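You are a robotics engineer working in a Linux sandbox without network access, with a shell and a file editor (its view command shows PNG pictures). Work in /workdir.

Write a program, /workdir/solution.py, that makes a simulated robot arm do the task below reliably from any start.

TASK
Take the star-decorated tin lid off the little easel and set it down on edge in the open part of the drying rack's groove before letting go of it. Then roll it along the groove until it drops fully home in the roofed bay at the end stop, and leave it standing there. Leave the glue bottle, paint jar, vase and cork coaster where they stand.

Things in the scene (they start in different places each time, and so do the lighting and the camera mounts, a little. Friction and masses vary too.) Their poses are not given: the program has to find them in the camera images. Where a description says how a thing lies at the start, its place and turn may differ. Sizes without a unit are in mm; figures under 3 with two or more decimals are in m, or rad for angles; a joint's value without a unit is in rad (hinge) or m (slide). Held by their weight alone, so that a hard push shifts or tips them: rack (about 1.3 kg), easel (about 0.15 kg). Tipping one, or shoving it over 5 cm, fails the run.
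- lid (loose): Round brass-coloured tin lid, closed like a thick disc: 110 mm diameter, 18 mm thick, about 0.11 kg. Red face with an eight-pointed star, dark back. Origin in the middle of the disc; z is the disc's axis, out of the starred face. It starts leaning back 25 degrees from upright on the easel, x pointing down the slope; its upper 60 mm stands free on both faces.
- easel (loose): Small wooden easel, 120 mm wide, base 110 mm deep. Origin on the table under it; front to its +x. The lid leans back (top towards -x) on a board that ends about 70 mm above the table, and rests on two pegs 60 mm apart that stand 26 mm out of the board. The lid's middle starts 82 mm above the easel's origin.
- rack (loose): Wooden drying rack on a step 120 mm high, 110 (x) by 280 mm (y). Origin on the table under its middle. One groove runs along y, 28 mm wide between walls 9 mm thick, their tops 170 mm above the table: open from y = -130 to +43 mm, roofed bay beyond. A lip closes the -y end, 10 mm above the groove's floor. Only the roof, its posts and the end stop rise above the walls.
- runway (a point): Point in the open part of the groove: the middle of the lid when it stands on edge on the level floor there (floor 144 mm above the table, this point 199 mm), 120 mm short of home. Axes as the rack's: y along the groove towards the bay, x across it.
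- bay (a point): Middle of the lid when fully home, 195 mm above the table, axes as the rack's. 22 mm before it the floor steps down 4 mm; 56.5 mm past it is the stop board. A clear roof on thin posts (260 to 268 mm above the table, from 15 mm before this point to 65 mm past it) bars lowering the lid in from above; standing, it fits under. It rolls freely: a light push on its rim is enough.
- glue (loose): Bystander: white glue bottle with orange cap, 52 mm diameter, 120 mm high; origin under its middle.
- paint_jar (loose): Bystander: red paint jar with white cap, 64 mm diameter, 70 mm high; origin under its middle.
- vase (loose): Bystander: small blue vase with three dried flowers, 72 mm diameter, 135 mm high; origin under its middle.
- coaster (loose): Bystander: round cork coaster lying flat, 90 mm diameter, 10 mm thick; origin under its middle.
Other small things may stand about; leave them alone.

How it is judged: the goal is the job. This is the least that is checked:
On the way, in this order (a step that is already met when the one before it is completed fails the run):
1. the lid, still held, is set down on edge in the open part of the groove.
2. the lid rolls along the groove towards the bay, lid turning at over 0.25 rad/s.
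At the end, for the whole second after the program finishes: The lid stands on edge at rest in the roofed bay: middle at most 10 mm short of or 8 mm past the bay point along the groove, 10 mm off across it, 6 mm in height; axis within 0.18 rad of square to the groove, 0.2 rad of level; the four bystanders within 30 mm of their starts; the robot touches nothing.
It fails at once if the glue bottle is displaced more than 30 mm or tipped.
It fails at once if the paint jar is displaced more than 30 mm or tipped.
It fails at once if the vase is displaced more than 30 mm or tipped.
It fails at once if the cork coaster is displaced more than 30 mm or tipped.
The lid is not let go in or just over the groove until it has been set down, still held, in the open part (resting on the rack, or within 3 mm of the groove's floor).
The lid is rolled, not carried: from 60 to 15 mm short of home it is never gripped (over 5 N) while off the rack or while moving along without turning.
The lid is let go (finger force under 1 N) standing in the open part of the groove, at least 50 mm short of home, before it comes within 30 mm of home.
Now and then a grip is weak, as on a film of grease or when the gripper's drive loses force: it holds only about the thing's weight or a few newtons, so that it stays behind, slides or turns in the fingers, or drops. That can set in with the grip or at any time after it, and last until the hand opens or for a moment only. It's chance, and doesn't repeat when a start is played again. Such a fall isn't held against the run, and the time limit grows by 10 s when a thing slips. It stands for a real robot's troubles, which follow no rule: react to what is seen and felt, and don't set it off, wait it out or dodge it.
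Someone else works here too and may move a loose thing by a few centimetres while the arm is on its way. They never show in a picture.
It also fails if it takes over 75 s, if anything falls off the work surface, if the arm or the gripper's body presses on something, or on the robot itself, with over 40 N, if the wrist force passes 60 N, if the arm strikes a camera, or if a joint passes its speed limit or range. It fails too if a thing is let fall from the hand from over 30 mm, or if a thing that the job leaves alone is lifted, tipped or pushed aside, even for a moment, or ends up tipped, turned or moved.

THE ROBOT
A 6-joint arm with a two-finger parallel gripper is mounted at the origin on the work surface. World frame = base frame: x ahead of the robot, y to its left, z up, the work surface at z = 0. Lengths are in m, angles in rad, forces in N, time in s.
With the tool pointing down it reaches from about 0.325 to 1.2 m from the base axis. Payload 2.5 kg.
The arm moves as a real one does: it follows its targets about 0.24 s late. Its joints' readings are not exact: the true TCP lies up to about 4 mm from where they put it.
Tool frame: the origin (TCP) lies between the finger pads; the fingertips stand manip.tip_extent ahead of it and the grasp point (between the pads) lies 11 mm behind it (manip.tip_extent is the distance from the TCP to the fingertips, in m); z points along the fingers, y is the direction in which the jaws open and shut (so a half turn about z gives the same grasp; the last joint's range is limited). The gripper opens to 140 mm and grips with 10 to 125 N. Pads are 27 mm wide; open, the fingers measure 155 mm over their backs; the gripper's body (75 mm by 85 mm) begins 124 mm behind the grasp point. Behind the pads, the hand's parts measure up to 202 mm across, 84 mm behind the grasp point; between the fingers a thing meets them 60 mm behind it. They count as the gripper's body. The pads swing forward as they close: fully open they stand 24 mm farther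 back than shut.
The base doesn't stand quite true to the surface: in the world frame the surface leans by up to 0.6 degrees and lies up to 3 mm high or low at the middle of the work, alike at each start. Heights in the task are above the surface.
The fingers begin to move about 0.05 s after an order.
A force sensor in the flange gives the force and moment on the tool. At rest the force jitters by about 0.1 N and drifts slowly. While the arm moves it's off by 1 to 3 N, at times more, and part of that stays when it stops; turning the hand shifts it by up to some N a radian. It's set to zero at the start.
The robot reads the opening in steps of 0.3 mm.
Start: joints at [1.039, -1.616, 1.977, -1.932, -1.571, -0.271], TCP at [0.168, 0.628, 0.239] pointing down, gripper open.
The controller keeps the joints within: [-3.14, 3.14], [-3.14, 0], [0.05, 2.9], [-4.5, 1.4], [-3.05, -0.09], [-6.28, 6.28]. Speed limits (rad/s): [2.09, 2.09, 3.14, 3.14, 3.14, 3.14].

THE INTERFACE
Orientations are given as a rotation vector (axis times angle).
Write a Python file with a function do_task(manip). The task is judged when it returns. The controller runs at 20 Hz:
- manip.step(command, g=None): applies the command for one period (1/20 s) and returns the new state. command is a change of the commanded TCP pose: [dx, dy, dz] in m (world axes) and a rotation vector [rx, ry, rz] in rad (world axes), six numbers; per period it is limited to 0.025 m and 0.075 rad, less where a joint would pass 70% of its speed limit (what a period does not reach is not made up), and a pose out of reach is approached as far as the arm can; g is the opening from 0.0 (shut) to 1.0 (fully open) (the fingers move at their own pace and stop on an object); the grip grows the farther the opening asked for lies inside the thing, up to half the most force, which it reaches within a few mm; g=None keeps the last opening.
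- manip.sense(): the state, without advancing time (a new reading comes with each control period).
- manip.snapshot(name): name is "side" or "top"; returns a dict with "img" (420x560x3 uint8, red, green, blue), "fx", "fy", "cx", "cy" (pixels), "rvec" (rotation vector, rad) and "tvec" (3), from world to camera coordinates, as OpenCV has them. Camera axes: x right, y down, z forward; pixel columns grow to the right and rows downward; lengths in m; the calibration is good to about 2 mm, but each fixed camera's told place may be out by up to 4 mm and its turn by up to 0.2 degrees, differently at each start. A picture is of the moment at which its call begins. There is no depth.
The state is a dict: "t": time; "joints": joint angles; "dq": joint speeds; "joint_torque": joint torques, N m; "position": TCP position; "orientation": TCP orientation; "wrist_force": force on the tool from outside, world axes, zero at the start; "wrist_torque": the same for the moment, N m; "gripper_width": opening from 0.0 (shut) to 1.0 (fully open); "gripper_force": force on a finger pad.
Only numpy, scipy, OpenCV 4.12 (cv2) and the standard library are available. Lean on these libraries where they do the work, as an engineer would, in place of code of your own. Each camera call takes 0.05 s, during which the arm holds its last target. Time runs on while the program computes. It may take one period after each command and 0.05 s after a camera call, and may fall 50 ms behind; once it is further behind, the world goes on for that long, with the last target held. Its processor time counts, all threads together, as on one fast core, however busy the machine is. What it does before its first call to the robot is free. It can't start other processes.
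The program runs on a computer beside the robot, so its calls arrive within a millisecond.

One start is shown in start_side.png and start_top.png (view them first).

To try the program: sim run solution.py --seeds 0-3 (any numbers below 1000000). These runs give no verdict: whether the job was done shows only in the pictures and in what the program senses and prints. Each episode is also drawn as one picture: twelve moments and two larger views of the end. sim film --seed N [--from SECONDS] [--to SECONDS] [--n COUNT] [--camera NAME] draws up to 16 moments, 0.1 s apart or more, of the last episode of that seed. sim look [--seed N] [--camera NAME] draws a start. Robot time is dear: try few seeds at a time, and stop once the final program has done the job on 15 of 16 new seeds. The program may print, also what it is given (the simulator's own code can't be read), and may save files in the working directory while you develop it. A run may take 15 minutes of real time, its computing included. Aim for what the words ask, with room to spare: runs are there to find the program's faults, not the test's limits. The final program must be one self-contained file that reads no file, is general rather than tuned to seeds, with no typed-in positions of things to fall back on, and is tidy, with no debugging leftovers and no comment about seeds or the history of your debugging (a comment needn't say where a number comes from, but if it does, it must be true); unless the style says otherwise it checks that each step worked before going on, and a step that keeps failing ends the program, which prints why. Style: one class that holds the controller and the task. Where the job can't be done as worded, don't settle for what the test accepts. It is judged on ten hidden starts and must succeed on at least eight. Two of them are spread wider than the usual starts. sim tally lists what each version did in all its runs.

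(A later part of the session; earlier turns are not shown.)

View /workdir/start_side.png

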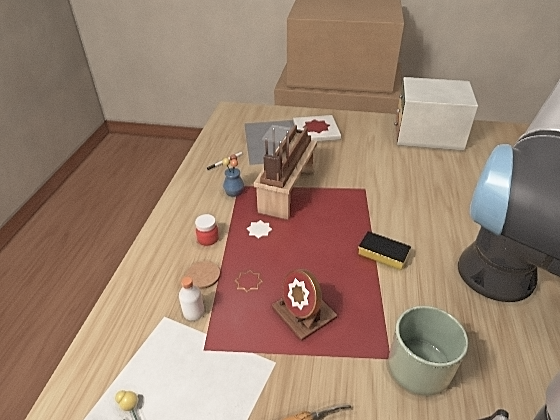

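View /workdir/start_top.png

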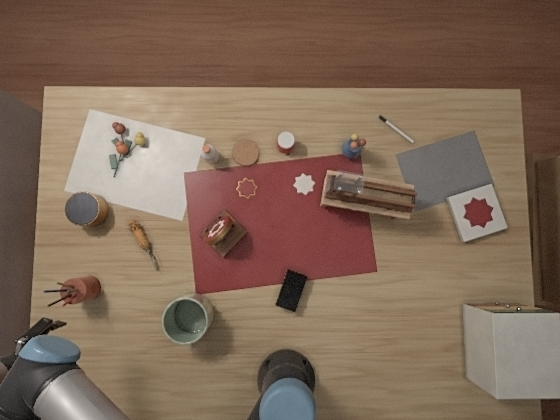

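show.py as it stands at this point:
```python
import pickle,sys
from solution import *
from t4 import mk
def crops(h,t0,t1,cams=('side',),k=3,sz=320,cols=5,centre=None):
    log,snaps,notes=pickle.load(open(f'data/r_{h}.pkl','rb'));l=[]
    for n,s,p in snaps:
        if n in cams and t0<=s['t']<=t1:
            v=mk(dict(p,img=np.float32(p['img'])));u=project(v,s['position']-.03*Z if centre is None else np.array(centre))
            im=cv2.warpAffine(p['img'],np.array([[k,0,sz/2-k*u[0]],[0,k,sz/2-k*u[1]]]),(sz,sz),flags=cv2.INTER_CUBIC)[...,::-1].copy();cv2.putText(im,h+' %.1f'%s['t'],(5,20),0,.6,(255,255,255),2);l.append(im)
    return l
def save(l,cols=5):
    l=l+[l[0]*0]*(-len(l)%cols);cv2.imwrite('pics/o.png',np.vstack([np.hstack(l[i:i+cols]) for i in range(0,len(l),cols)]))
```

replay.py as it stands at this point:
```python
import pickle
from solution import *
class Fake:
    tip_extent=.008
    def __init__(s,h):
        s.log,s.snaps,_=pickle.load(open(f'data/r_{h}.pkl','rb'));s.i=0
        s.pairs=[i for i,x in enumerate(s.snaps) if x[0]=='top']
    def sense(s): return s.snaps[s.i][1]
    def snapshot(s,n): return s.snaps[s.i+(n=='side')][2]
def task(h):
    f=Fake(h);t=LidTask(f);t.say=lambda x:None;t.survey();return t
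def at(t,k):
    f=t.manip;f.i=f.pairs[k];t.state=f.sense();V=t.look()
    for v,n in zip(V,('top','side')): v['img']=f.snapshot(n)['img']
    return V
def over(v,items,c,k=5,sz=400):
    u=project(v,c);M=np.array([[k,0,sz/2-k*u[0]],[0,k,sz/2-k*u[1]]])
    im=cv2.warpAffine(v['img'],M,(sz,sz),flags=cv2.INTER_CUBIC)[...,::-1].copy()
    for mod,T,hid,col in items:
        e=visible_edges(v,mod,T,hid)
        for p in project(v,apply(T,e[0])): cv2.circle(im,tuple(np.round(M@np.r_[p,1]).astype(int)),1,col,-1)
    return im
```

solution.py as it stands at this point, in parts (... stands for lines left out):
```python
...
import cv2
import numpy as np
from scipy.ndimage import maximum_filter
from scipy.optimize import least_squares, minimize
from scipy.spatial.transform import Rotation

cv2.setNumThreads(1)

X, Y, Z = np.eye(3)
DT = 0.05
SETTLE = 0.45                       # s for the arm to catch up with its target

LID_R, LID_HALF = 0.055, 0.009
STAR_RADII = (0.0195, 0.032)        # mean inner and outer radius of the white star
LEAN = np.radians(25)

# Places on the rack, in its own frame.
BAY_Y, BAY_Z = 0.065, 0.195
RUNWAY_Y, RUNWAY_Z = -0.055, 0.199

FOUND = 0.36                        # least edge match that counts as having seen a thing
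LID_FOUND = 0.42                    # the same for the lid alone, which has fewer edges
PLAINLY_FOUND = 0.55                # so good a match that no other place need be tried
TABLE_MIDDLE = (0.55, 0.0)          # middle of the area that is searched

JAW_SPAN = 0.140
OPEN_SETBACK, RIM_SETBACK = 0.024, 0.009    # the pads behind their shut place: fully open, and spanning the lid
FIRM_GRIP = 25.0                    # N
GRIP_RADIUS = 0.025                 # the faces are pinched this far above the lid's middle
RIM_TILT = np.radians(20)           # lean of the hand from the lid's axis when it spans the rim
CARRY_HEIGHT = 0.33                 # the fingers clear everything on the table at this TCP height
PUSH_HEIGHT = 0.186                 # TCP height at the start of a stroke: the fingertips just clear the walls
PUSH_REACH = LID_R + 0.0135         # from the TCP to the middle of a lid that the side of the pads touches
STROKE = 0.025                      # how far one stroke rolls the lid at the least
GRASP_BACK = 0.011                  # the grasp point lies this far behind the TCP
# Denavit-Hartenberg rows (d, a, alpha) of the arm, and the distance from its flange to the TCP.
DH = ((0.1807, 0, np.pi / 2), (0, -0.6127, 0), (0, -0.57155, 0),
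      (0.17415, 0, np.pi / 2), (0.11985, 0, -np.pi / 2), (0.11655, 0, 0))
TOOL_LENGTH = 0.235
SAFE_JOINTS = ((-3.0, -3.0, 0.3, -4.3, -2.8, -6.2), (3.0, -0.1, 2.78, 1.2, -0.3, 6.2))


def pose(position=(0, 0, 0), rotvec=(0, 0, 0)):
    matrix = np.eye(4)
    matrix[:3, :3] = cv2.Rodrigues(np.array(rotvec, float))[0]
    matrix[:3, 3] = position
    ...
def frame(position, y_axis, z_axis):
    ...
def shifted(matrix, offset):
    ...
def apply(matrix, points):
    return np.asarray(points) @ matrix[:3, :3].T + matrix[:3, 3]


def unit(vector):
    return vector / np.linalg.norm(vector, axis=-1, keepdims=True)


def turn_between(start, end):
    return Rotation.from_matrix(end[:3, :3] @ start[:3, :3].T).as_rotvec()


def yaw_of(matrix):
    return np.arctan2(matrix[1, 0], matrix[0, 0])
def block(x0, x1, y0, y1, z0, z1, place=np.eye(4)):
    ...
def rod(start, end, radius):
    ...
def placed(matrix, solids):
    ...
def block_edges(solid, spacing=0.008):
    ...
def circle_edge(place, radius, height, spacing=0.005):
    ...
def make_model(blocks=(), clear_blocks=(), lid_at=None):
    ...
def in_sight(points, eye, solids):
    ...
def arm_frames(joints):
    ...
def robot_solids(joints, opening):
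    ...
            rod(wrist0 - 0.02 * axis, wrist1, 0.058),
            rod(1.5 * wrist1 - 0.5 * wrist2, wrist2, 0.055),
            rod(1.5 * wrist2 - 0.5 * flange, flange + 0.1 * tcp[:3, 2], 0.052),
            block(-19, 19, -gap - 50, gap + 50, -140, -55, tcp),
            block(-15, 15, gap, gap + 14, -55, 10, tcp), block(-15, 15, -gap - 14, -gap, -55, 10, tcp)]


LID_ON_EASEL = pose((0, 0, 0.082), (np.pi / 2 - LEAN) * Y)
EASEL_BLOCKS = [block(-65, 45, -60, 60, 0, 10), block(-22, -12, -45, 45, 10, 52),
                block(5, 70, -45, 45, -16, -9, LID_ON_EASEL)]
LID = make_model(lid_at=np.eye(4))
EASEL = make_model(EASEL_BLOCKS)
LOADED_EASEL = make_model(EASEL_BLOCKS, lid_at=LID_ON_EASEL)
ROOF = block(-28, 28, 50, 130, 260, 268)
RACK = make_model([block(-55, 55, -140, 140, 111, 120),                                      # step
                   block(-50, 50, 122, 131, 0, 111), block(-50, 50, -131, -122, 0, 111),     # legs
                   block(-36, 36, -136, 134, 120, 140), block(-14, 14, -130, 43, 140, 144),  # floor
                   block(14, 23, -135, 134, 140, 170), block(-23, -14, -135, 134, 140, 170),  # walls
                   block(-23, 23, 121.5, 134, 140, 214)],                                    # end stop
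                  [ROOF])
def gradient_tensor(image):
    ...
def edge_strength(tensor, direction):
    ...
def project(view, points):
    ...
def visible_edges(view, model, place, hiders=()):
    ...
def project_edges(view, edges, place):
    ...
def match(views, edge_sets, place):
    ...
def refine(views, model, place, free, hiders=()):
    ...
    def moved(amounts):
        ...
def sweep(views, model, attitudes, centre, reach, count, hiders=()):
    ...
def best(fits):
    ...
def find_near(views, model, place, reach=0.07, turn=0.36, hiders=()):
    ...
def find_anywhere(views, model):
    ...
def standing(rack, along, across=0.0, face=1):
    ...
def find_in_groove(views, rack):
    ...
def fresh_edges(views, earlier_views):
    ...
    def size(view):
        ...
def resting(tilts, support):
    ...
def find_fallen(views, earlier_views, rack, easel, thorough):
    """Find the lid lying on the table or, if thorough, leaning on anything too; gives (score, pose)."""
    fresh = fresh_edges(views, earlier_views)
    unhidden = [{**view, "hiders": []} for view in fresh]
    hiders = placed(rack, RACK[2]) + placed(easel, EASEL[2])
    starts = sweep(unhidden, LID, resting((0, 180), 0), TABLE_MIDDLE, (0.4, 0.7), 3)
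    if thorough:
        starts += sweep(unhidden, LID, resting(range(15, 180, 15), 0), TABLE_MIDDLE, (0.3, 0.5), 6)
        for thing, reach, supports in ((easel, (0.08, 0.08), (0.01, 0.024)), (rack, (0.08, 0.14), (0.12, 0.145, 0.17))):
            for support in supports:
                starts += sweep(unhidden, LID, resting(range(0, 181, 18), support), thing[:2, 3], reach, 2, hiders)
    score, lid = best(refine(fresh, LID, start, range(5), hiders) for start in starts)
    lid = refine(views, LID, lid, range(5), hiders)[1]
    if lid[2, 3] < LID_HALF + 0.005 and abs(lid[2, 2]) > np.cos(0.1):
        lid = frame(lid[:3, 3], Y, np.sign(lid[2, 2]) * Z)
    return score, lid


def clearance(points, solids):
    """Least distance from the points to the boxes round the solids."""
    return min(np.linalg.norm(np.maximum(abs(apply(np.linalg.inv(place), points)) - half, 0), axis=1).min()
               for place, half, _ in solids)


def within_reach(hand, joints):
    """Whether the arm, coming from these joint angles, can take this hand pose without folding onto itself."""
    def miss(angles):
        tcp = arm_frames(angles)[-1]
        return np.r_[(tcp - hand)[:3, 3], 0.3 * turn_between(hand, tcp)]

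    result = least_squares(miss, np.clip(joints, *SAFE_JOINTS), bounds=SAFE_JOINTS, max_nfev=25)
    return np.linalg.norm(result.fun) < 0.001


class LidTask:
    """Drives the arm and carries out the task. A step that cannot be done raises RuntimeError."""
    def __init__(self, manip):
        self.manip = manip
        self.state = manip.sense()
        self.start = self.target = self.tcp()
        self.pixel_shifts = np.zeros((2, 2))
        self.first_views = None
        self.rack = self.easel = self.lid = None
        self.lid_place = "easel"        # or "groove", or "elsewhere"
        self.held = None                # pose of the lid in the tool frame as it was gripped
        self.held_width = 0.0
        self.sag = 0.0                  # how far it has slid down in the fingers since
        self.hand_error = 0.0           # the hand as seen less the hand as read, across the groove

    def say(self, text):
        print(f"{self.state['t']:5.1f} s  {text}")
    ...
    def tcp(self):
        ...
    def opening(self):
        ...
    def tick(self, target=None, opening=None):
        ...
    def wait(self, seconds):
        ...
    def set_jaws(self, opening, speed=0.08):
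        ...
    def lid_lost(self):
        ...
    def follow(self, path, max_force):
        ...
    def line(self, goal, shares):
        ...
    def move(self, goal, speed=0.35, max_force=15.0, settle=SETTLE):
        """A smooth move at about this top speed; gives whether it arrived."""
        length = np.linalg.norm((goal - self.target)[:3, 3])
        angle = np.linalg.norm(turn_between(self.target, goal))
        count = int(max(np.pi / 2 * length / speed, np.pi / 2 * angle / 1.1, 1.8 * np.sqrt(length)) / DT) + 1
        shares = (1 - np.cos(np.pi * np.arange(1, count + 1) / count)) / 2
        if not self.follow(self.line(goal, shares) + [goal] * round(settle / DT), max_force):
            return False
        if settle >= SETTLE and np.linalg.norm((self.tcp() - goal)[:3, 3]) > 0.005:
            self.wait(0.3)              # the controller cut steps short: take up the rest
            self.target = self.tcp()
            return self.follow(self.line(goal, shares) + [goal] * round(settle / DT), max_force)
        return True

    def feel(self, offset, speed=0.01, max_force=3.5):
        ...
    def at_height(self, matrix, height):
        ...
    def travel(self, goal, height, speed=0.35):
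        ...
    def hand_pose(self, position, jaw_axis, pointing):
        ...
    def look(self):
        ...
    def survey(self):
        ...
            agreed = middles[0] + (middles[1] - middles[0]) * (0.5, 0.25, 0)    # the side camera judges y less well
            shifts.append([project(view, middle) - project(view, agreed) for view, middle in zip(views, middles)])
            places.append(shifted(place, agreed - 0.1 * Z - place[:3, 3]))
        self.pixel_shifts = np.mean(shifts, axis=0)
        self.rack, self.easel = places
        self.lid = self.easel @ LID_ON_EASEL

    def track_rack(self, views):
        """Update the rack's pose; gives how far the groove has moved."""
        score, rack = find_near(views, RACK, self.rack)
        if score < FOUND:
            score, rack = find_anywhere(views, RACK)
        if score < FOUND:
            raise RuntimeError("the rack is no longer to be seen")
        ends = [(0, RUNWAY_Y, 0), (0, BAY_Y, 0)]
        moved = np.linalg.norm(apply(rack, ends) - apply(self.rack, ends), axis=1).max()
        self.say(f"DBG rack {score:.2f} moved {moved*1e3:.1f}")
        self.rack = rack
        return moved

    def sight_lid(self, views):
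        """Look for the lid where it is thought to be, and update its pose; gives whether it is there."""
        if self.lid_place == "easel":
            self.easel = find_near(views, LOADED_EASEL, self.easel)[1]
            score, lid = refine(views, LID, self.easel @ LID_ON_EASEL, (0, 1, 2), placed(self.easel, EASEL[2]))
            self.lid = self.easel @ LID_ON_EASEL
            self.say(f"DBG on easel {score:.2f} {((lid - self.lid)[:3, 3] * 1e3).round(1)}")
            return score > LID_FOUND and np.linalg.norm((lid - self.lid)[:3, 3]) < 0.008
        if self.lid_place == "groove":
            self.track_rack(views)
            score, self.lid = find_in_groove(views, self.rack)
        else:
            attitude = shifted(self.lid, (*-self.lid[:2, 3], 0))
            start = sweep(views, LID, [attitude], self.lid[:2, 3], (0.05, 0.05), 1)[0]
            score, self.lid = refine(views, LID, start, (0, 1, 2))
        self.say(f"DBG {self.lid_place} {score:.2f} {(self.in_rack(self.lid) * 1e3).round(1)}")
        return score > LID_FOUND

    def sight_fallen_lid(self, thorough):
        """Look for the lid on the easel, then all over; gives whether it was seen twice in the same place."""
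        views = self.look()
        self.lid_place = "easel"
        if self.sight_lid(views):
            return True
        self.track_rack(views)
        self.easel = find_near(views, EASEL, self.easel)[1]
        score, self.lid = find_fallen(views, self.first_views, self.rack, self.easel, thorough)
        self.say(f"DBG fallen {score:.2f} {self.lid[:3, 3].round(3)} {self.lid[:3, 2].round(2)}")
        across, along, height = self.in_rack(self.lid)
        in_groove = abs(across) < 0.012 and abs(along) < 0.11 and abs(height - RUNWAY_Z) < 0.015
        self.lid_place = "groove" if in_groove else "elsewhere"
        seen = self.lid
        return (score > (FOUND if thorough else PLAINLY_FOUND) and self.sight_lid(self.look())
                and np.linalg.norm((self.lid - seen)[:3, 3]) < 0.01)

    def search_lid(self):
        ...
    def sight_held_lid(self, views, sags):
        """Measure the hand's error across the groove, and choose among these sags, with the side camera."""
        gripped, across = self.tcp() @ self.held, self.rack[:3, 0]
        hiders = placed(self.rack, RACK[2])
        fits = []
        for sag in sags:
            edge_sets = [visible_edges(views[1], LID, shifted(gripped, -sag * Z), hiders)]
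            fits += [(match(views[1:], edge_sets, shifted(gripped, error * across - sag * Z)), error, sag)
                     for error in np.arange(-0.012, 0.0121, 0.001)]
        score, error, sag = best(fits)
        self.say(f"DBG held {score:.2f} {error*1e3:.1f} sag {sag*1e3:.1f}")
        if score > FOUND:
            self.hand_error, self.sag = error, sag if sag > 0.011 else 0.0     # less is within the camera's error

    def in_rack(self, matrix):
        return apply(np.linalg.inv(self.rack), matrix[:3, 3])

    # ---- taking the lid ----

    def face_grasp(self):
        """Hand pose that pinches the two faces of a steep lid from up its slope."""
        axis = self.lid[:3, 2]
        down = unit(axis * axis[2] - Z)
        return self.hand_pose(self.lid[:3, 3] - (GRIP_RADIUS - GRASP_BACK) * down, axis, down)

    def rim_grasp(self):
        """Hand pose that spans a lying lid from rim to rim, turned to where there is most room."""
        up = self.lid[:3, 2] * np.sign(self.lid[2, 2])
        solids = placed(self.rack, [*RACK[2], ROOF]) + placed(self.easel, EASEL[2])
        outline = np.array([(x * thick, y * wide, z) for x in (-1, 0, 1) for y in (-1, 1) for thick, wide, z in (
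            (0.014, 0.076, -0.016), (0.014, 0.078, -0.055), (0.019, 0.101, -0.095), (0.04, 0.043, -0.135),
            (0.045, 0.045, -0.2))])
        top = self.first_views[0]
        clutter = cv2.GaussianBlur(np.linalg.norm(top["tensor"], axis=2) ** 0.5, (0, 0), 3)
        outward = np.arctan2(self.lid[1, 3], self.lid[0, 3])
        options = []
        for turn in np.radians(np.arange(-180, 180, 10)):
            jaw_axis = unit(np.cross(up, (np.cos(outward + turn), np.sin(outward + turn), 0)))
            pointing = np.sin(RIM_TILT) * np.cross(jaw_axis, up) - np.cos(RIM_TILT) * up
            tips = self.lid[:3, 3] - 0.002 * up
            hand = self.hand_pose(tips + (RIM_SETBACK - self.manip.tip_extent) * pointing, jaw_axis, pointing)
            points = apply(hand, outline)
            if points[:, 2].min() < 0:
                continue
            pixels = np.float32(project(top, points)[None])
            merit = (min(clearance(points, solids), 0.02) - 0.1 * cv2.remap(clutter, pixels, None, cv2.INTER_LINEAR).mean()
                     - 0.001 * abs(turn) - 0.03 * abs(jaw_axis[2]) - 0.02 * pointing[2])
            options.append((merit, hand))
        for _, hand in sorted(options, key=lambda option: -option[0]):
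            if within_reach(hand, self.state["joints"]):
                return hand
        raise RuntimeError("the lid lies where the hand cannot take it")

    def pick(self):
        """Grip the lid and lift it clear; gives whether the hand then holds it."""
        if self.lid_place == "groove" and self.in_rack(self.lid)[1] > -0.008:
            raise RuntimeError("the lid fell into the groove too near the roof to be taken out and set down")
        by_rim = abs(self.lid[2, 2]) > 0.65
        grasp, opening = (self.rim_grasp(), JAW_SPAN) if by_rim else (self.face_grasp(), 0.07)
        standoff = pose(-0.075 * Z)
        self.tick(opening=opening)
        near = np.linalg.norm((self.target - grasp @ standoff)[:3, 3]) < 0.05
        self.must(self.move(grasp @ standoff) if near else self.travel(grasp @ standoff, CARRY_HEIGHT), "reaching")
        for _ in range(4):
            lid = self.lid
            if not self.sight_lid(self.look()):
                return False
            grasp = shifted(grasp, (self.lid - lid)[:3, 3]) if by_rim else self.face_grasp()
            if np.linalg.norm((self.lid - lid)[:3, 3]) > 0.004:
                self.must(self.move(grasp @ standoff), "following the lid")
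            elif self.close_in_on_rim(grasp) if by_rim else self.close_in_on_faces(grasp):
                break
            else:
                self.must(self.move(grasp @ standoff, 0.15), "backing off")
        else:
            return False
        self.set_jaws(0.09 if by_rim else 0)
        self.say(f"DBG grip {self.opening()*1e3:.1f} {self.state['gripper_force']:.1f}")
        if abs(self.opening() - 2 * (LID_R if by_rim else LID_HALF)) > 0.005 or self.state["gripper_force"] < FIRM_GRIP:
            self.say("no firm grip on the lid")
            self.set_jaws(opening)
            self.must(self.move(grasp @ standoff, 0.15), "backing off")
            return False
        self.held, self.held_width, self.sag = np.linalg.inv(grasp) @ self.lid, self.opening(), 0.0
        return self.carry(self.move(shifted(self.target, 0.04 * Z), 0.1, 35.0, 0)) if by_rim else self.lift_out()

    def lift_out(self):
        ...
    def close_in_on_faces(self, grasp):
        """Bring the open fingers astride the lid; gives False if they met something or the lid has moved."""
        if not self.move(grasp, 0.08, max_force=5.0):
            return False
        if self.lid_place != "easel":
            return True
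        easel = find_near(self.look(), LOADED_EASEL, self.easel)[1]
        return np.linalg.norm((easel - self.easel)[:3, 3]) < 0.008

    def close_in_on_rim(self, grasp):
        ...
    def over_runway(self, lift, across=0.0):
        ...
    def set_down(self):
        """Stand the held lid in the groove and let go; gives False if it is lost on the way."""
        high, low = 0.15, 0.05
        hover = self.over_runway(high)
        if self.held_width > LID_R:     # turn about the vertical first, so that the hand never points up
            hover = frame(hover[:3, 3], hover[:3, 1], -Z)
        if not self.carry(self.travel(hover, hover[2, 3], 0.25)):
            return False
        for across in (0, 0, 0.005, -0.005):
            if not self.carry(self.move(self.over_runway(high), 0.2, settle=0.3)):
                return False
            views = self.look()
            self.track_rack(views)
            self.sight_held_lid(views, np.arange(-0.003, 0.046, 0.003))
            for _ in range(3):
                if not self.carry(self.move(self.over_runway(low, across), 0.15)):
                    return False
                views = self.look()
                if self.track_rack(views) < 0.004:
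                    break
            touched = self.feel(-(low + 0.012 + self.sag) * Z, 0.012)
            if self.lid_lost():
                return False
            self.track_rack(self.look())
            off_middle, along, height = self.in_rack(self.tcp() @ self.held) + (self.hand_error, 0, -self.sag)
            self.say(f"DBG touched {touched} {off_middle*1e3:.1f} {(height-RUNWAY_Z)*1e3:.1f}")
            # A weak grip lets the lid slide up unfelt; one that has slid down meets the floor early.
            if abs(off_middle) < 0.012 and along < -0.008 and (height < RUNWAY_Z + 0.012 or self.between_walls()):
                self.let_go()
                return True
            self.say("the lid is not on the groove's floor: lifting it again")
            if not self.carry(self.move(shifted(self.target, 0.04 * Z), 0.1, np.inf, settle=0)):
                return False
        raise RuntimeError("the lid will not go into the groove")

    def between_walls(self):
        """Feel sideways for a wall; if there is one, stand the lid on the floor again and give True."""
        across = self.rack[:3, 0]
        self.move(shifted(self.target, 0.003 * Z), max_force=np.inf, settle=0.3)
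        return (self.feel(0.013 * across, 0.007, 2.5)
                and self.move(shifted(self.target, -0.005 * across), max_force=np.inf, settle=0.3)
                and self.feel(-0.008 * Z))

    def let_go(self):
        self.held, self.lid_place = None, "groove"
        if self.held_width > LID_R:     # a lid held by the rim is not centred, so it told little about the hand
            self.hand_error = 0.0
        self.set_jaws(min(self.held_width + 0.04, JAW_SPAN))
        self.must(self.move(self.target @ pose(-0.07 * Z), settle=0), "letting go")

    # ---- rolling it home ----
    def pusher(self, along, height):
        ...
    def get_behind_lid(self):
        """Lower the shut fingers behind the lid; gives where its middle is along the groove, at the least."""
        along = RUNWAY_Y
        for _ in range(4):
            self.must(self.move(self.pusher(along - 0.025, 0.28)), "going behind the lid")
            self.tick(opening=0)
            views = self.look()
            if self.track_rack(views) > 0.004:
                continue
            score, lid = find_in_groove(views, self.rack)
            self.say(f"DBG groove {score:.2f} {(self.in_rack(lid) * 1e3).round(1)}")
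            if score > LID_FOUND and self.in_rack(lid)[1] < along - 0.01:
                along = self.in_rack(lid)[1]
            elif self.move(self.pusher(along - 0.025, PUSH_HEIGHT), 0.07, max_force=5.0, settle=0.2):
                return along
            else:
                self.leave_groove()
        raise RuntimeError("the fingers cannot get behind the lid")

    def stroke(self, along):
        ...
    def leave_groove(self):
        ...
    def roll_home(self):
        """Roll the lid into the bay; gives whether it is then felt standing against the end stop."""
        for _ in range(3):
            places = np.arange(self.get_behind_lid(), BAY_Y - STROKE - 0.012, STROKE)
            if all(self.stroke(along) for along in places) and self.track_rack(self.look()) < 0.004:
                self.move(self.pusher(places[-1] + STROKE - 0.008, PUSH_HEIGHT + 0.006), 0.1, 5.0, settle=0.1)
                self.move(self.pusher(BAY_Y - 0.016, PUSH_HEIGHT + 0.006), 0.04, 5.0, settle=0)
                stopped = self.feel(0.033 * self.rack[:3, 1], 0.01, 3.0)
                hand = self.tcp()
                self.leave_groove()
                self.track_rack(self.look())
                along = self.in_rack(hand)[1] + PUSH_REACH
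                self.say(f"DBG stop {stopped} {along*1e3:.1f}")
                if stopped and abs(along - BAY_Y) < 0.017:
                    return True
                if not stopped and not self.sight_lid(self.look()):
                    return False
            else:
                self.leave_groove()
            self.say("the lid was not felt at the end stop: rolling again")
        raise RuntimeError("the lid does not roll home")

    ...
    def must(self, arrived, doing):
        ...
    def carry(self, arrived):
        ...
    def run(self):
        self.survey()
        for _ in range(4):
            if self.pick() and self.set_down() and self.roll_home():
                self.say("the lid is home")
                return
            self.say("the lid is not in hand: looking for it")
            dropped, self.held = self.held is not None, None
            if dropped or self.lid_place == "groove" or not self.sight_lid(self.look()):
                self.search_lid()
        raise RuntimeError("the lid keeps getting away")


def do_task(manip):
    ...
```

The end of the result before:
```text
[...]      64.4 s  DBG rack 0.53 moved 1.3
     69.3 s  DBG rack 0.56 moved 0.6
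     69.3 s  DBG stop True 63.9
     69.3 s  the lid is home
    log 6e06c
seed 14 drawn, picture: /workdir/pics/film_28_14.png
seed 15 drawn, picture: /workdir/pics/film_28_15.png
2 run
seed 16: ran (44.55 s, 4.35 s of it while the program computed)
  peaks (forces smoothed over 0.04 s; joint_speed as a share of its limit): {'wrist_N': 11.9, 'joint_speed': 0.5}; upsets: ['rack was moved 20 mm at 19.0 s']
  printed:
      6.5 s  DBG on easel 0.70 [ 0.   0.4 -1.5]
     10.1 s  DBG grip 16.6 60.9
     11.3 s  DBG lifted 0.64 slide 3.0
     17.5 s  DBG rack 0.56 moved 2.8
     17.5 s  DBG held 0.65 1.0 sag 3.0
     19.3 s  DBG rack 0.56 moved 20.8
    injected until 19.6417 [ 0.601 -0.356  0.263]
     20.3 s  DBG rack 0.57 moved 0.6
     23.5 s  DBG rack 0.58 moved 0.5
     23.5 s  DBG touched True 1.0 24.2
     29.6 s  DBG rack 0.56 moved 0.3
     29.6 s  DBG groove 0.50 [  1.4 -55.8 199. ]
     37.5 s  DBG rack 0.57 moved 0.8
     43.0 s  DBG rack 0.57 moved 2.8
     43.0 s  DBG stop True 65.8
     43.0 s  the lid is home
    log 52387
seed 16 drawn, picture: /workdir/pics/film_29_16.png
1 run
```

```bash
cd /workdir; python3 -c "
from show import *
save(crops('114b2',15,21,cams=('top','side'),k=3,sz=500,centre=(.67,-.28,.02))[2:8],3)"; sim film --seed 14 --from 14 --to 17 --n 12
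```

View /workdir/pics/o.png

```text
picture: /workdir/pics/part_0_14.png
```

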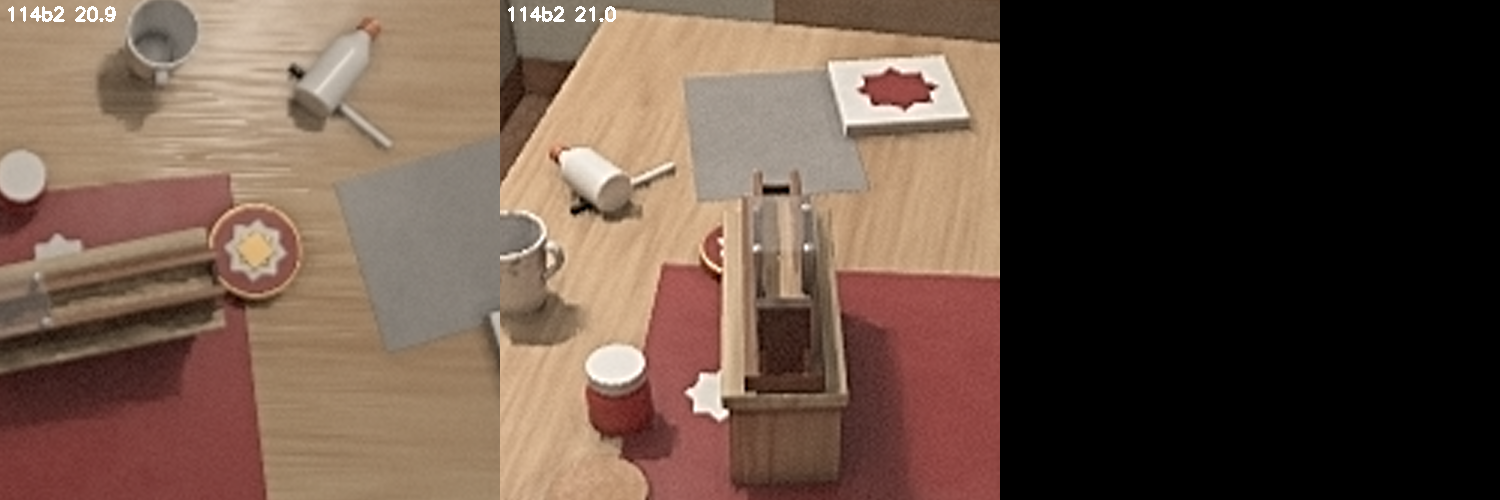

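```bash
cd /workdir; python3 - <<'E'
s=open('body.py').read()
def rep(a,b):
    global s
    assert s.count(a)==1,a
    s=s.replace(a,b)
def between(a,b,new):
    global s
    i=s.index(a);j=s.index(b,i);s=s[:i]+new+s[j:]
between("    score, lid = best(refine(fresh, LID","def clearance",'''    score, lid = best(refine(fresh, LID, start, range(5), hiders) for start in starts)
    flat_score, flat = best(refine(fresh, LID, start, (0, 1), hiders) for start in starts[:3])
    if flat_score > score - 0.07:       # a free fit always scores a little higher
        return flat_score, flat
    return score, refine(views, LID, lid, range(5), hiders)[1]


''')
rep('''    result = least_squares(miss''','''    if np.hypot(*apply(hand, -(TOOL_LENGTH + DH[5][0]) * Z)[:2]) < MIN_WRIST_RADIUS:
        return False
    result = least_squares(miss''')
between("    def sight_lid(","    def sight_fallen_lid",'''    def sight_lid(self, views):
        """Look for the lid near where it is thought to be; if it is there, update its pose and give True."""
        if self.lid_place == "easel":
            self.easel = find_near(views, LOADED_EASEL, self.easel)[1]
            lid = self.easel @ LID_ON_EASEL
            score, alone = refine(views, LID, lid, (0, 1, 2), placed(self.easel, EASEL[2]))
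            if distance(alone, lid) > 0.008:
                return False
        elif self.lid_place == "groove":
            self.track_rack(views)
            score, lid = find_in_groove(views, self.rack)
        else:
            hiders = placed(self.rack, RACK[2]) + placed(self.easel, EASEL[2])
            attitude = shifted(self.lid, (*-self.lid[:2, 3], 0))
            score, lid = refine(views, LID, self.lid, (0, 1), hiders)
            start = sweep(views, LID, [attitude], self.lid[:2, 3], (0.05, 0.05), 1, hiders)[0]
            other_score, other = refine(views, LID, start, (0, 1), hiders)
            if other_score > score + 0.1:
                score, lid = other_score, other
        if score > LID_FOUND:
            self.lid = lid
        return score > LID_FOUND

''')
between("    def face_grasp","    def rim_grasp",'''    def face_grasp(self):
        """Hand pose that pinches the two faces of a steep lid from up its slope, or a little aside if need be."""
        axis = self.lid[:3, 2]
        downs = [Rotation.from_rotvec(swing * axis).apply(unit(axis * axis[2] - Z)) for swing in (0, 0.35, -0.35)]
        hands = [self.hand_pose(self.lid[:3, 3] - (GRIP_RADIUS - GRASP_BACK) * down, axis, down) for down in downs]
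        return next((hand for hand in hands if within_reach(hand @ STANDOFF, self.state["joints"])), hands[0])

''')
rep("        standoff = pose(-0.075 * Z)\n","")
s=s.replace("@ standoff","@ STANDOFF")
rep("            if not self.sight_lid(self.look()):\n                return False\n            grasp =","            # A fallen lid may be hidden by the arm; then it is taken to lie where it was.\n            if not self.sight_lid(self.look()) and self.lid_place != \"elsewhere\":\n                return False\n            grasp =")
rep("        if abs(self.opening() - 2 * (LID_R if by_rim else LID_HALF)) > 0.005 or self.state[\"gripper_force\"] < FIRM_GRIP:",
    "        least, most = RIM_WIDTHS if by_rim else FACE_WIDTHS\n        if not least < self.opening() < most or self.state[\"gripper_force\"] < FIRM_GRIP:")
rep("np.linalg.norm((self.lid - seen)[:3, 3])","distance(self.lid, seen)")
rep("np.linalg.norm((self.lid - lid)[:3, 3])","distance(self.lid, lid)")
rep("np.linalg.norm((self.target - grasp @ STANDOFF)[:3, 3])","distance(self.target, grasp @ STANDOFF)")
rep("np.linalg.norm((easel - self.easel)[:3, 3])","distance(easel, self.easel)")
rep("np.linalg.norm((goal - self.target)[:3, 3])","distance(goal, self.target)")
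rep("np.linalg.norm((self.tcp() - goal)[:3, 3])","distance(self.tcp(), goal)")
between("            touched = self.feel","            self.say(\"the lid is not on the",'''            # With a weak grip the lid slides up unfelt, so the hand's height tells more than the force.
            self.feel(-(low + 0.012 + self.sag) * Z, 0.012)
            if self.lid_lost():
                return False
            self.track_rack(self.look())
            off_middle, along, height = self.in_rack(self.tcp() @ self.held) + (self.hand_error, 0, -self.sag)
            if height < RUNWAY_Z + 0.012:
                on_floor = abs(off_middle) < 0.012
            else:                       # on top of a wall, or the lid has slid down in the fingers
                on_floor = abs(off_middle) < 0.005 and self.between_walls()
            if on_floor and along < ROOF_CLEAR_Y and not self.lid_lost():
                self.say(f"lid set down {1000 * (BAY_Y - along):.0f} mm short of home")
                self.let_go(along)
                return True
''')
rep('''            for _ in range(3):
                if not self.carry(self.move(self.over_runway(low, across), 0.15)):
                    return False
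                views = self.look()
                if self.track_rack(views) < 0.004:''','''            for _ in range(3):
                if not self.carry(self.move(self.over_runway(low, across), 0.15)):
                    return False
                if self.track_rack(self.look()) < 0.004:''')
rep("self.in_rack(self.lid)[1] > -0.008","self.in_rack(self.lid)[1] > ROOF_CLEAR_Y")
rep('''    def let_go(self):
        self.held, self.lid_place = None, "groove"
''','''    def let_go(self, along):
        self.held, self.lid_place, self.released_at = None, "groove", along
''')
rep("        along = RUNWAY_Y\n","        along = self.released_at\n")
rep("across the groove\n\n    def say","across the groove\n        self.released_at = None         # where along the groove the lid was let go\n\n    def say")
rep('''                if stopped and abs(along - BAY_Y) < 0.017:
''','''                if stopped and abs(along - BAY_Y) < 0.017:
                    self.say(f"lid felt against the end stop, {1000 * (along - BAY_Y):+.0f} mm from the bay point as seen")
''')
rep('''                self.say("the lid is home")
''','''                self.say("done: the lid stands in the bay")
''')
rep('''            self.say("the lid is not in hand: looking for it")
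''','''            if self.state["t"] > LAST_TRY:
                raise RuntimeError("the lid got away and there is no time for another try")
            self.say("the lid is not in hand: looking for it")
''')
rep("        self.rack = rack\n        return moved","        if moved > 0.008:\n            self.say(f\"the rack has moved {1000 * moved:.0f} mm\")\n        self.rack = rack\n        return moved")
rep('''    def track_rack''','''    def track_rack''')
s=''.join(l for l in s.splitlines(True) if 'DBG' not in l)
open('body.py','w').write(s)
h=open('head.py').read()
h=h.replace('''def turn_between''','''def distance(first, second):
    return np.linalg.norm((first - second)[:3, 3])


def turn_between''').replace('''RUNWAY_Y, RUNWAY_Z = -0.055, 0.199
''','''RUNWAY_Y, RUNWAY_Z = -0.055, 0.199
ROOF_CLEAR_Y = -0.008               # up to here the lid can be lifted past the roof
''').replace('''FIRM_GRIP =''','''FACE_WIDTHS, RIM_WIDTHS = (0.013, 0.023), (0.100, 0.115)    # openings read with the lid gripped
FIRM_GRIP =''').replace('''SAFE_JOINTS''','''MIN_WRIST_RADIUS = 0.21             # nearer the base axis the first joint has to spin
SAFE_JOINTS''').replace('''catch up with its target
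''','''catch up with its target
LAST_TRY = 55.0                     # s; a try begun later cannot end in time
''').replace("LID_ON_EASEL = pose(","STANDOFF = pose(-0.075 * Z)         # from a grasp back to where the hand waits and looks\nLID_ON_EASEL = pose(")
open('head.py','w').write(h)
E
cat head.py body.py > solution.py; python3 -m pyflakes solution.py; awk 'length>120{print FILENAME": "FNR}' solution.py; sed -n '/^def standing/,$p' solution.py | head -330
cat > t7.py <<'E'
from replay import *
import time
for h,ks in(('114b2',None),('e4a15',None),('102cd',None),('78a2a',None),('0cac7',None),('6e06c',None)):
    t=task(h);f=t.manip
    ts=[f.snaps[i][1]['t'] for i in f.pairs]
    k=[i for i,x in enumerate(ts) if x>(20 if h=='114b2' else 17 if h in('78a2a','0cac7','6e06c') else 14.5)][0]
    V=at(t,k);t.track_rack(V);t.easel=find_near(V,EASEL,t.easel)[1]
    for th in(0,1):
        s,L=find_fallen(V,t.first_views,t.rack,t.easel,th);print(h,ts[k],round(s,2),L[:3,3].round(3),L[:3,2].round(2))
    t.lid=L;t.lid_place='elsewhere';print(t.sight_lid(V));t0=time.time();print(t.rim_grasp()[:3,2].round(2),time.time()-t0)
    t.lid=t.easel@LID_ON_EASEL;t0=time.time();print(t.face_grasp()[:3,2].round(2),t.lid[:3,0].round(2),time.time()-t0)
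E
OPENBLAS_NUM_THREADS=1 python3 t7.py
```

```text
solution.py: 623
solution.py: 674
solution.py: 702
solution.py: 825
def standing(rack, along, across=0.0, face=1):
    """Pose of the lid on edge in the groove."""
    height = np.interp(along, (BAY_Y - 0.022, BAY_Y), (RUNWAY_Z, BAY_Z))
    return rack @ pose((across, along, height), face * np.pi / 2 * Y)


def find_in_groove(views, rack):
    """Find the lid standing anywhere along the groove; gives (score, pose)."""
    hiders = placed(rack, RACK[2])
    fits = []
    for face in (1, -1):
        for along in np.arange(-0.098, BAY_Y + 0.004, 0.004):
            edge_sets = [visible_edges(view, LID, standing(rack, along, 0, face), hiders) for view in views]
            starts = [standing(rack, along, across, face) for across in (-0.004, -0.002, 0, 0.002, 0.004)]
            fits.append(best((match(views, edge_sets, start), start) for start in starts))
    return refine(views, LID, best(fits)[1], (1, 2), hiders)


def fresh_edges(views, earlier_views):
    """The views with only those edges that the earlier views lack."""
    def size(view):
        return np.linalg.norm(view["tensor"], axis=2, keepdims=True)

    return [{**view, "tensor": view["tensor"] * (size(view) > 3 * size(earlier))}
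            for view, earlier in zip(views, earlier_views)]


def resting(tilts, support):
    """Attitudes of the lid at these tilts (degrees), facing every way, on a support of this height."""
    return [pose((support + LID_R * np.sin(tilt) + LID_HALF * abs(np.cos(tilt))) * Z, heading * Z)
            @ pose(rotvec=tilt * Y) for tilt in np.radians(tilts)
            for heading in np.linspace(0, 2 * np.pi, 1 + int(20 * np.sin(tilt)), endpoint=False)]


def find_fallen(views, earlier_views, rack, easel, thorough):
    """Find the lid lying on the table or, if thorough, leaning on anything too; gives (score, pose)."""
    fresh = fresh_edges(views, earlier_views)
    unhidden = [{**view, "hiders": []} for view in fresh]
    hiders = placed(rack, RACK[2]) + placed(easel, EASEL[2])
    starts = sweep(unhidden, LID, resting((0, 180), 0), TABLE_MIDDLE, (0.4, 0.7), 3)
    if thorough:
        starts += sweep(unhidden, LID, resting(range(15, 180, 15), 0), TABLE_MIDDLE, (0.3, 0.5), 6)
        for thing, reach, supports in ((easel, (0.08, 0.08), (0.01, 0.024)), (rack, (0.08, 0.14), (0.12, 0.145, 0.17))):
            for support in supports:
                starts += sweep(unhidden, LID, resting(range(0, 181, 18), support), thing[:2, 3], reach, 2, hiders)
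    score, lid = best(refine(fresh, LID, start, range(5), hiders) for start in starts)
    flat_score, flat = best(refine(fresh, LID, start, (0, 1), hiders) for start in starts[:3])
    if flat_score > score - 0.07:       # a free fit always scores a little higher
        return flat_score, flat
    return score, refine(views, LID, lid, range(5), hiders)[1]


def clearance(points, solids):
    """Least distance from the points to the boxes round the solids."""
    return min(np.linalg.norm(np.maximum(abs(apply(np.linalg.inv(place), points)) - half, 0), axis=1).min()
               for place, half, _ in solids)


def within_reach(hand, joints):
    """Whether the arm, coming from these joint angles, can take this hand pose without folding onto itself."""
    def miss(angles):
        tcp = arm_frames(angles)[-1]
        return np.r_[(tcp - hand)[:3, 3], 0.3 * turn_between(hand, tcp)]

    if np.hypot(*apply(hand, -(TOOL_LENGTH + DH[5][0]) * Z)[:2]) < MIN_WRIST_RADIUS:
        return False
    result = least_squares(miss, np.clip(joints, *SAFE_JOINTS), bounds=SAFE_JOINTS, max_nfev=25)
    return np.linalg.norm(result.fun) < 0.001


class LidTask:
    """Drives the arm and carries out the task. A step that cannot be done raises RuntimeError."""

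    def __init__(self, manip):
        self.manip = manip
        self.state = manip.sense()
        self.start = self.target = self.tcp()
        self.pixel_shifts = np.zeros((2, 2))
        self.first_views = None
        self.rack = self.easel = self.lid = None
        self.lid_place = "easel"        # or "groove", or "elsewhere"
        self.held = None                # pose of the lid in the tool frame as it was gripped
        self.held_width = 0.0
        self.sag = 0.0                  # how far it has slid down in the fingers since
        self.hand_error = 0.0           # the hand as seen less the hand as read, across the groove
        self.released_at = None         # where along the groove the lid was let go

    def say(self, text):
        print(f"{self.state['t']:5.1f} s  {text}")

    # ---- motion ----

    def tcp(self):
        return pose(self.state["position"], self.state["orientation"])

    def opening(self):
        return self.state["gripper_width"] * JAW_SPAN

    def tick(self, target=None, opening=None):
        """One control period towards a TCP pose and a jaw opening (m)."""
        target = self.target if target is None else target
        command = np.r_[(target - self.target)[:3, 3], turn_between(self.target, target)]
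        self.state = self.manip.step(command, None if opening is None else opening / JAW_SPAN)
        self.target = target

    def wait(self, seconds):
        for _ in range(round(seconds / DT)):
            self.tick()

    def set_jaws(self, opening, speed=0.08):
        start = self.opening()
        for value in np.linspace(start, opening, int(abs(opening - start) / speed / DT) + 2):
            self.tick(opening=float(np.clip(value, 0, JAW_SPAN)))
        self.wait(0.2)

    def lid_lost(self):
        return self.held is not None and self.opening() < self.held_width - 0.008

    def follow(self, path, max_force):
        """Follow poses, one a period. Stops and gives False on a contact or when the lid is lost."""
        forces = [self.state["wrist_force"]]
        for target in path:
            self.tick(target)
            forces.append(self.state["wrist_force"])
            if np.linalg.norm(forces[-1] - np.median(forces[-20:], axis=0)) > max_force:
                self.tick(self.tcp())
                self.wait(0.4)
                return False
            if self.lid_lost():
                return False
        return True

    def line(self, goal, shares):
        """Poses on the way to the goal; a long way bends round the base so as not to pass close to it."""
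        start, turn = self.target, turn_between(self.target, goal)
        places = start[:3, 3] + np.outer(shares, (goal - start)[:3, 3])
        if np.linalg.norm((goal - start)[:2, 3]) > 0.2:
            radii = np.interp(shares, (0, 1), (np.hypot(*start[:2, 3]), np.hypot(*goal[:2, 3])))
            places[:, :2] = unit(places[:, :2]) * radii[:, None]
        return [pose(place, share * turn) @ shifted(start, -start[:3, 3]) for place, share in zip(places, shares)]

    def move(self, goal, speed=0.35, max_force=15.0, settle=SETTLE):
        """A smooth move at about this top speed; gives whether it arrived."""
        length = distance(goal, self.target)
        angle = np.linalg.norm(turn_between(self.target, goal))
        count = int(max(np.pi / 2 * length / speed, np.pi / 2 * angle / 1.1, 1.8 * np.sqrt(length)) / DT) + 1
        shares = (1 - np.cos(np.pi * np.arange(1, count + 1) / count)) / 2
        if not self.follow(self.line(goal, shares) + [goal] * round(settle / DT), max_force):
            return False
        if settle >= SETTLE and distance(self.tcp(), goal) > 0.005:
            self.wait(0.3)              # the controller cut steps short: take up the rest
            self.target = self.tcp()
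            return self.follow(self.line(goal, shares) + [goal] * round(settle / DT), max_force)
        return True

    def feel(self, offset, speed=0.01, max_force=3.5):
        """Creep by an offset; gives True if something stopped the move."""
        count = int(np.linalg.norm(offset) / speed / DT) + 1
        goal = shifted(self.target, offset)
        return not self.follow(self.line(goal, np.arange(1, count + 1) / count) + [goal] * 5, max_force)

    def at_height(self, matrix, height):
        return shifted(matrix, max(height - matrix[2, 3], 0) * Z)

    def travel(self, goal, height, speed=0.35):
        """Up to a clear height, across, and down to the goal."""
        return (self.move(self.at_height(self.target, height), speed, settle=0)
                and self.move(self.at_height(goal, height), speed, settle=0) and self.move(goal, speed))

    def hand_pose(self, position, jaw_axis, pointing):
        """Of the two like hand poses, the one that is the smaller turn away."""
        options = [frame(position, sign * jaw_axis, pointing) for sign in (1, -1)]
        return min(options, key=lambda option: np.linalg.norm(turn_between(self.target, option)))

    # ---- seeing ----

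    def look(self):
        """Views from the top and the side camera."""
        hiders = robot_solids(self.state["joints"], self.opening())
        views = []
        for name, (du, dv) in zip(("top", "side"), self.pixel_shifts):
            shot = self.manip.snapshot(name)
            lens = np.array([[shot["fx"], 0, shot["cx"] + du], [0, shot["fy"], shot["cy"] + dv], [0, 0, 1]])
            camera = pose(shot["tvec"], shot["rvec"])
            views.append({"P": lens @ camera[:3], "eye": np.linalg.inv(camera)[:3, 3],
                          "tensor": gradient_tensor(np.float32(shot["img"])), "hiders": hiders})
        return views

    def survey(self):
        """Find the rack and the easel, and trim both cameras so that they agree on them."""
        views = self.first_views = self.look()
        places, shifts = [], []
        for name, model in (("rack", RACK), ("easel with the lid", LOADED_EASEL)):
            score, place = find_anywhere(views, model)
            if score < FOUND:
                raise RuntimeError(f"the {name} is not to be seen")
            fits = [find_near([view], model, place, 0.012, 0.04)[1] for view in views]
            middles = [fit[:3, 3] + 0.1 * Z for fit in fits]
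            agreed = middles[0] + (middles[1] - middles[0]) * (0.5, 0.25, 0)    # the side camera judges y less well
            shifts.append([project(view, middle) - project(view, agreed) for view, middle in zip(views, middles)])
            places.append(shifted(place, agreed - 0.1 * Z - place[:3, 3]))
        self.pixel_shifts = np.mean(shifts, axis=0)
        self.rack, self.easel = places
        self.lid = self.easel @ LID_ON_EASEL

    def track_rack(self, views):
        """Update the rack's pose; gives how far the groove has moved."""
        score, rack = find_near(views, RACK, self.rack)
        if score < FOUND:
            score, rack = find_anywhere(views, RACK)
        if score < FOUND:
            raise RuntimeError("the rack is no longer to be seen")
        ends = [(0, RUNWAY_Y, 0), (0, BAY_Y, 0)]
        moved = np.linalg.norm(apply(rack, ends) - apply(self.rack, ends), axis=1).max()
        if moved > 0.008:
            self.say(f"the rack has moved {1000 * moved:.0f} mm")
        self.rack = rack
        return moved

    def sight_lid(self, views):
        """Look for the lid near where it is thought to be; if it is there, update its pose and give True."""
        if self.lid_place == "easel":
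            self.easel = find_near(views, LOADED_EASEL, self.easel)[1]
            lid = self.easel @ LID_ON_EASEL
            score, alone = refine(views, LID, lid, (0, 1, 2), placed(self.easel, EASEL[2]))
            if distance(alone, lid) > 0.008:
                return False
        elif self.lid_place == "groove":
            self.track_rack(views)
            score, lid = find_in_groove(views, self.rack)
        else:
            hiders = placed(self.rack, RACK[2]) + placed(self.easel, EASEL[2])
            attitude = shifted(self.lid, (*-self.lid[:2, 3], 0))
            score, lid = refine(views, LID, self.lid, (0, 1), hiders)
            start = sweep(views, LID, [attitude], self.lid[:2, 3], (0.05, 0.05), 1, hiders)[0]
            other_score, other = refine(views, LID, start, (0, 1), hiders)
            if other_score > score + 0.1:
                score, lid = other_score, other
        if score > LID_FOUND:
            self.lid = lid
        return score > LID_FOUND

    def sight_fallen_lid(self, thorough):
        """Look for the lid on the easel, then all over; gives whether it was seen twice in the same place."""
        views = self.look()
        self.lid_place = "easel"
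        if self.sight_lid(views):
            return True
        self.track_rack(views)
        self.easel = find_near(views, EASEL, self.easel)[1]
        score, self.lid = find_fallen(views, self.first_views, self.rack, self.easel, thorough)
        across, along, height = self.in_rack(self.lid)
        in_groove = abs(across) < 0.012 and abs(along) < 0.11 and abs(height - RUNWAY_Z) < 0.015
        self.lid_place = "groove" if in_groove else "elsewhere"
        seen = self.lid
        return (score > (FOUND if thorough else PLAINLY_FOUND) and self.sight_lid(self.look())
                and distance(self.lid, seen) < 0.01)

    def search_lid(self):
        """Find the lid again, if need be with the arm out of the cameras' way."""
        self.wait(1.0)
        if self.sight_fallen_lid(thorough=False):
            return
        self.must(self.travel(self.at_height(self.start, CARRY_HEIGHT), CARRY_HEIGHT, 0.45), "drawing back")
        if not any(self.sight_fallen_lid(thorough) for thorough in (False, True, True)):
            raise RuntimeError("the lid is nowhere to be seen at rest")

    def sight_held_lid(self, views, sags):
        """Measure the hand's error across the groove, and choose among these sags, with the side camera."""
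        gripped, across = self.tcp() @ self.held, self.rack[:3, 0]
        hiders = placed(self.rack, RACK[2])
        fits = []
        for sag in sags:
            edge_sets = [visible_edges(views[1], LID, shifted(gripped, -sag * Z), hiders)]
            fits += [(match(views[1:], edge_sets, shifted(gripped, error * across - sag * Z)), error, sag)
                     for error in np.arange(-0.012, 0.0121, 0.001)]
        score, error, sag = best(fits)
        if score > FOUND:
            self.hand_error, self.sag = error, sag if sag > 0.011 else 0.0     # less is within the camera's error

    def in_rack(self, matrix):
        return apply(np.linalg.inv(self.rack), matrix[:3, 3])

    # ---- taking the lid ----

    def face_grasp(self):
        """Hand pose that pinches the two faces of a steep lid from up its slope, or a little aside if need be."""
        axis = self.lid[:3, 2]
        downs = [Rotation.from_rotvec(swing * axis).apply(unit(axis * axis[2] - Z)) for swing in (0, 0.35, -0.35)]
        hands = [self.hand_pose(self.lid[:3, 3] - (GRIP_RADIUS - GRASP_BACK) * down, axis, down) for down in downs]
        return next((hand for hand in hands if within_reach(hand @ STANDOFF, self.state["joints"])), hands[0])

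    def rim_grasp(self):
        """Hand pose that spans a lying lid from rim to rim, turned to where there is most room."""
        up = self.lid[:3, 2] * np.sign(self.lid[2, 2])
        solids = placed(self.rack, [*RACK[2], ROOF]) + placed(self.easel, EASEL[2])
        outline = np.array([(x * thick, y * wide, z) for x in (-1, 0, 1) for y in (-1, 1) for thick, wide, z in (
            (0.014, 0.076, -0.016), (0.014, 0.078, -0.055), (0.019, 0.101, -0.095), (0.04, 0.043, -0.135),
            (0.045, 0.045, -0.2))])
        top = self.first_views[0]
        clutter = cv2.GaussianBlur(np.linalg.norm(top["tensor"], axis=2) ** 0.5, (0, 0), 3)
        outward = np.arctan2(self.lid[1, 3], self.lid[0, 3])
        options = []
        for turn in np.radians(np.arange(-180, 180, 10)):
            jaw_axis = unit(np.cross(up, (np.cos(outward + turn), np.sin(outward + turn), 0)))
            pointing = np.sin(RIM_TILT) * np.cross(jaw_axis, up) - np.cos(RIM_TILT) * up
            tips = self.lid[:3, 3] - 0.002 * up
            hand = self.hand_pose(tips + (RIM_SETBACK - self.manip.tip_extent) * pointing, jaw_axis, pointing)
            points = apply(hand, outline)
            if points[:, 2].min() < 0:
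                continue
            pixels = np.float32(project(top, points)[None])
            merit = (min(clearance(points, solids), 0.02) - 0.1 * cv2.remap(clutter, pixels, None, cv2.INTER_LINEAR).mean()
                     - 0.001 * abs(turn) - 0.03 * abs(jaw_axis[2]) - 0.02 * pointing[2])
            options.append((merit, hand))
        for _, hand in sorted(options, key=lambda option: -option[0]):
            if within_reach(hand, self.state["joints"]):
                return hand
        raise RuntimeError("the lid lies where the hand cannot take it")

    def pick(self):
        """Grip the lid and lift it clear; gives whether the hand then holds it."""
        if self.lid_place == "groove" and self.in_rack(self.lid)[1] > ROOF_CLEAR_Y:
            raise RuntimeError("the lid fell into the groove too near the roof to be taken out and set down")
        by_rim = abs(self.lid[2, 2]) > 0.65
        grasp, opening = (self.rim_grasp(), JAW_SPAN) if by_rim else (self.face_grasp(), 0.07)
        self.tick(opening=opening)
        near = distance(self.target, grasp @ STANDOFF) < 0.05
        self.must(self.move(grasp @ STANDOFF) if near else self.travel(grasp @ STANDOFF, CARRY_HEIGHT), "reaching")
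        for _ in range(4):
114b2 20.9083 0.54 [ 0.673 -0.286  0.009] [0. 0. 1.]
114b2 20.9083 0.54 [ 0.673 -0.286  0.009] [0. 0. 1.]
True
[ 0.08  0.33 -0.94] 0.08886075019836426
[ 0.35  0.24 -0.91] [ 0.35  0.24 -0.91] 0.05235719680786133
e4a15 14.95 0.76 [0.387 0.101 0.009] [ 0.  0. -1.]
e4a15 14.95 0.76 [0.387 0.101 0.009] [ 0.  0. -1.]
True
[-0.24 -0.24 -0.94] 0.42787694931030273
[ 0.38 -0.18 -0.91] [ 0.38 -0.18 -0.91] 0.03871011734008789
102cd 14.8 0.59 [ 0.36  -0.18   0.009] [0. 0. 1.]
102cd 14.8 0.59 [ 0.36  -0.18   0.009] [0. 0. 1.]
True
[ 0.2   0.28 -0.94] 0.07634568214416504
[ 0.37  0.2  -0.91] [ 0.37  0.2  -0.91] 0.0381321907043457
78a2a 18.775 0.63 [ 0.398 -0.151  0.009] [0. 0. 1.]
78a2a 18.775 0.63 [ 0.398 -0.151  0.009] [0. 0. 1.]
True
[ 0.17 -0.3  -0.94] 0.3830909729003906
[ 0.32 -0.27 -0.91] [ 0.32 -0.27 -0.91] 0.05767011642456055
0cac7 17.3417 0.71 [0.457 0.032 0.009] [0. 0. 1.]
0cac7 17.3417 0.71 [0.457 0.032 0.009] [0. 0. 1.]
True
[ 0.33  0.08 -0.94] 0.1786046028137207
[ 0.41 -0.1  -0.91] [ 0.41 -0.1  -0.91] 0.04494738578796387
6e06c 17.9833 0.72 [0.654 0.074 0.009] [ 0.  0. -1.]
6e06c 17.9833 0.72 [0.654 0.074 0.009] [ 0.  0. -1.]
True
[ 0.31 -0.14 -0.94] 0.07757425308227539
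[ 0.39 -0.17 -0.91] [ 0.39 -0.17 -0.91] 0.05175352096557617
```

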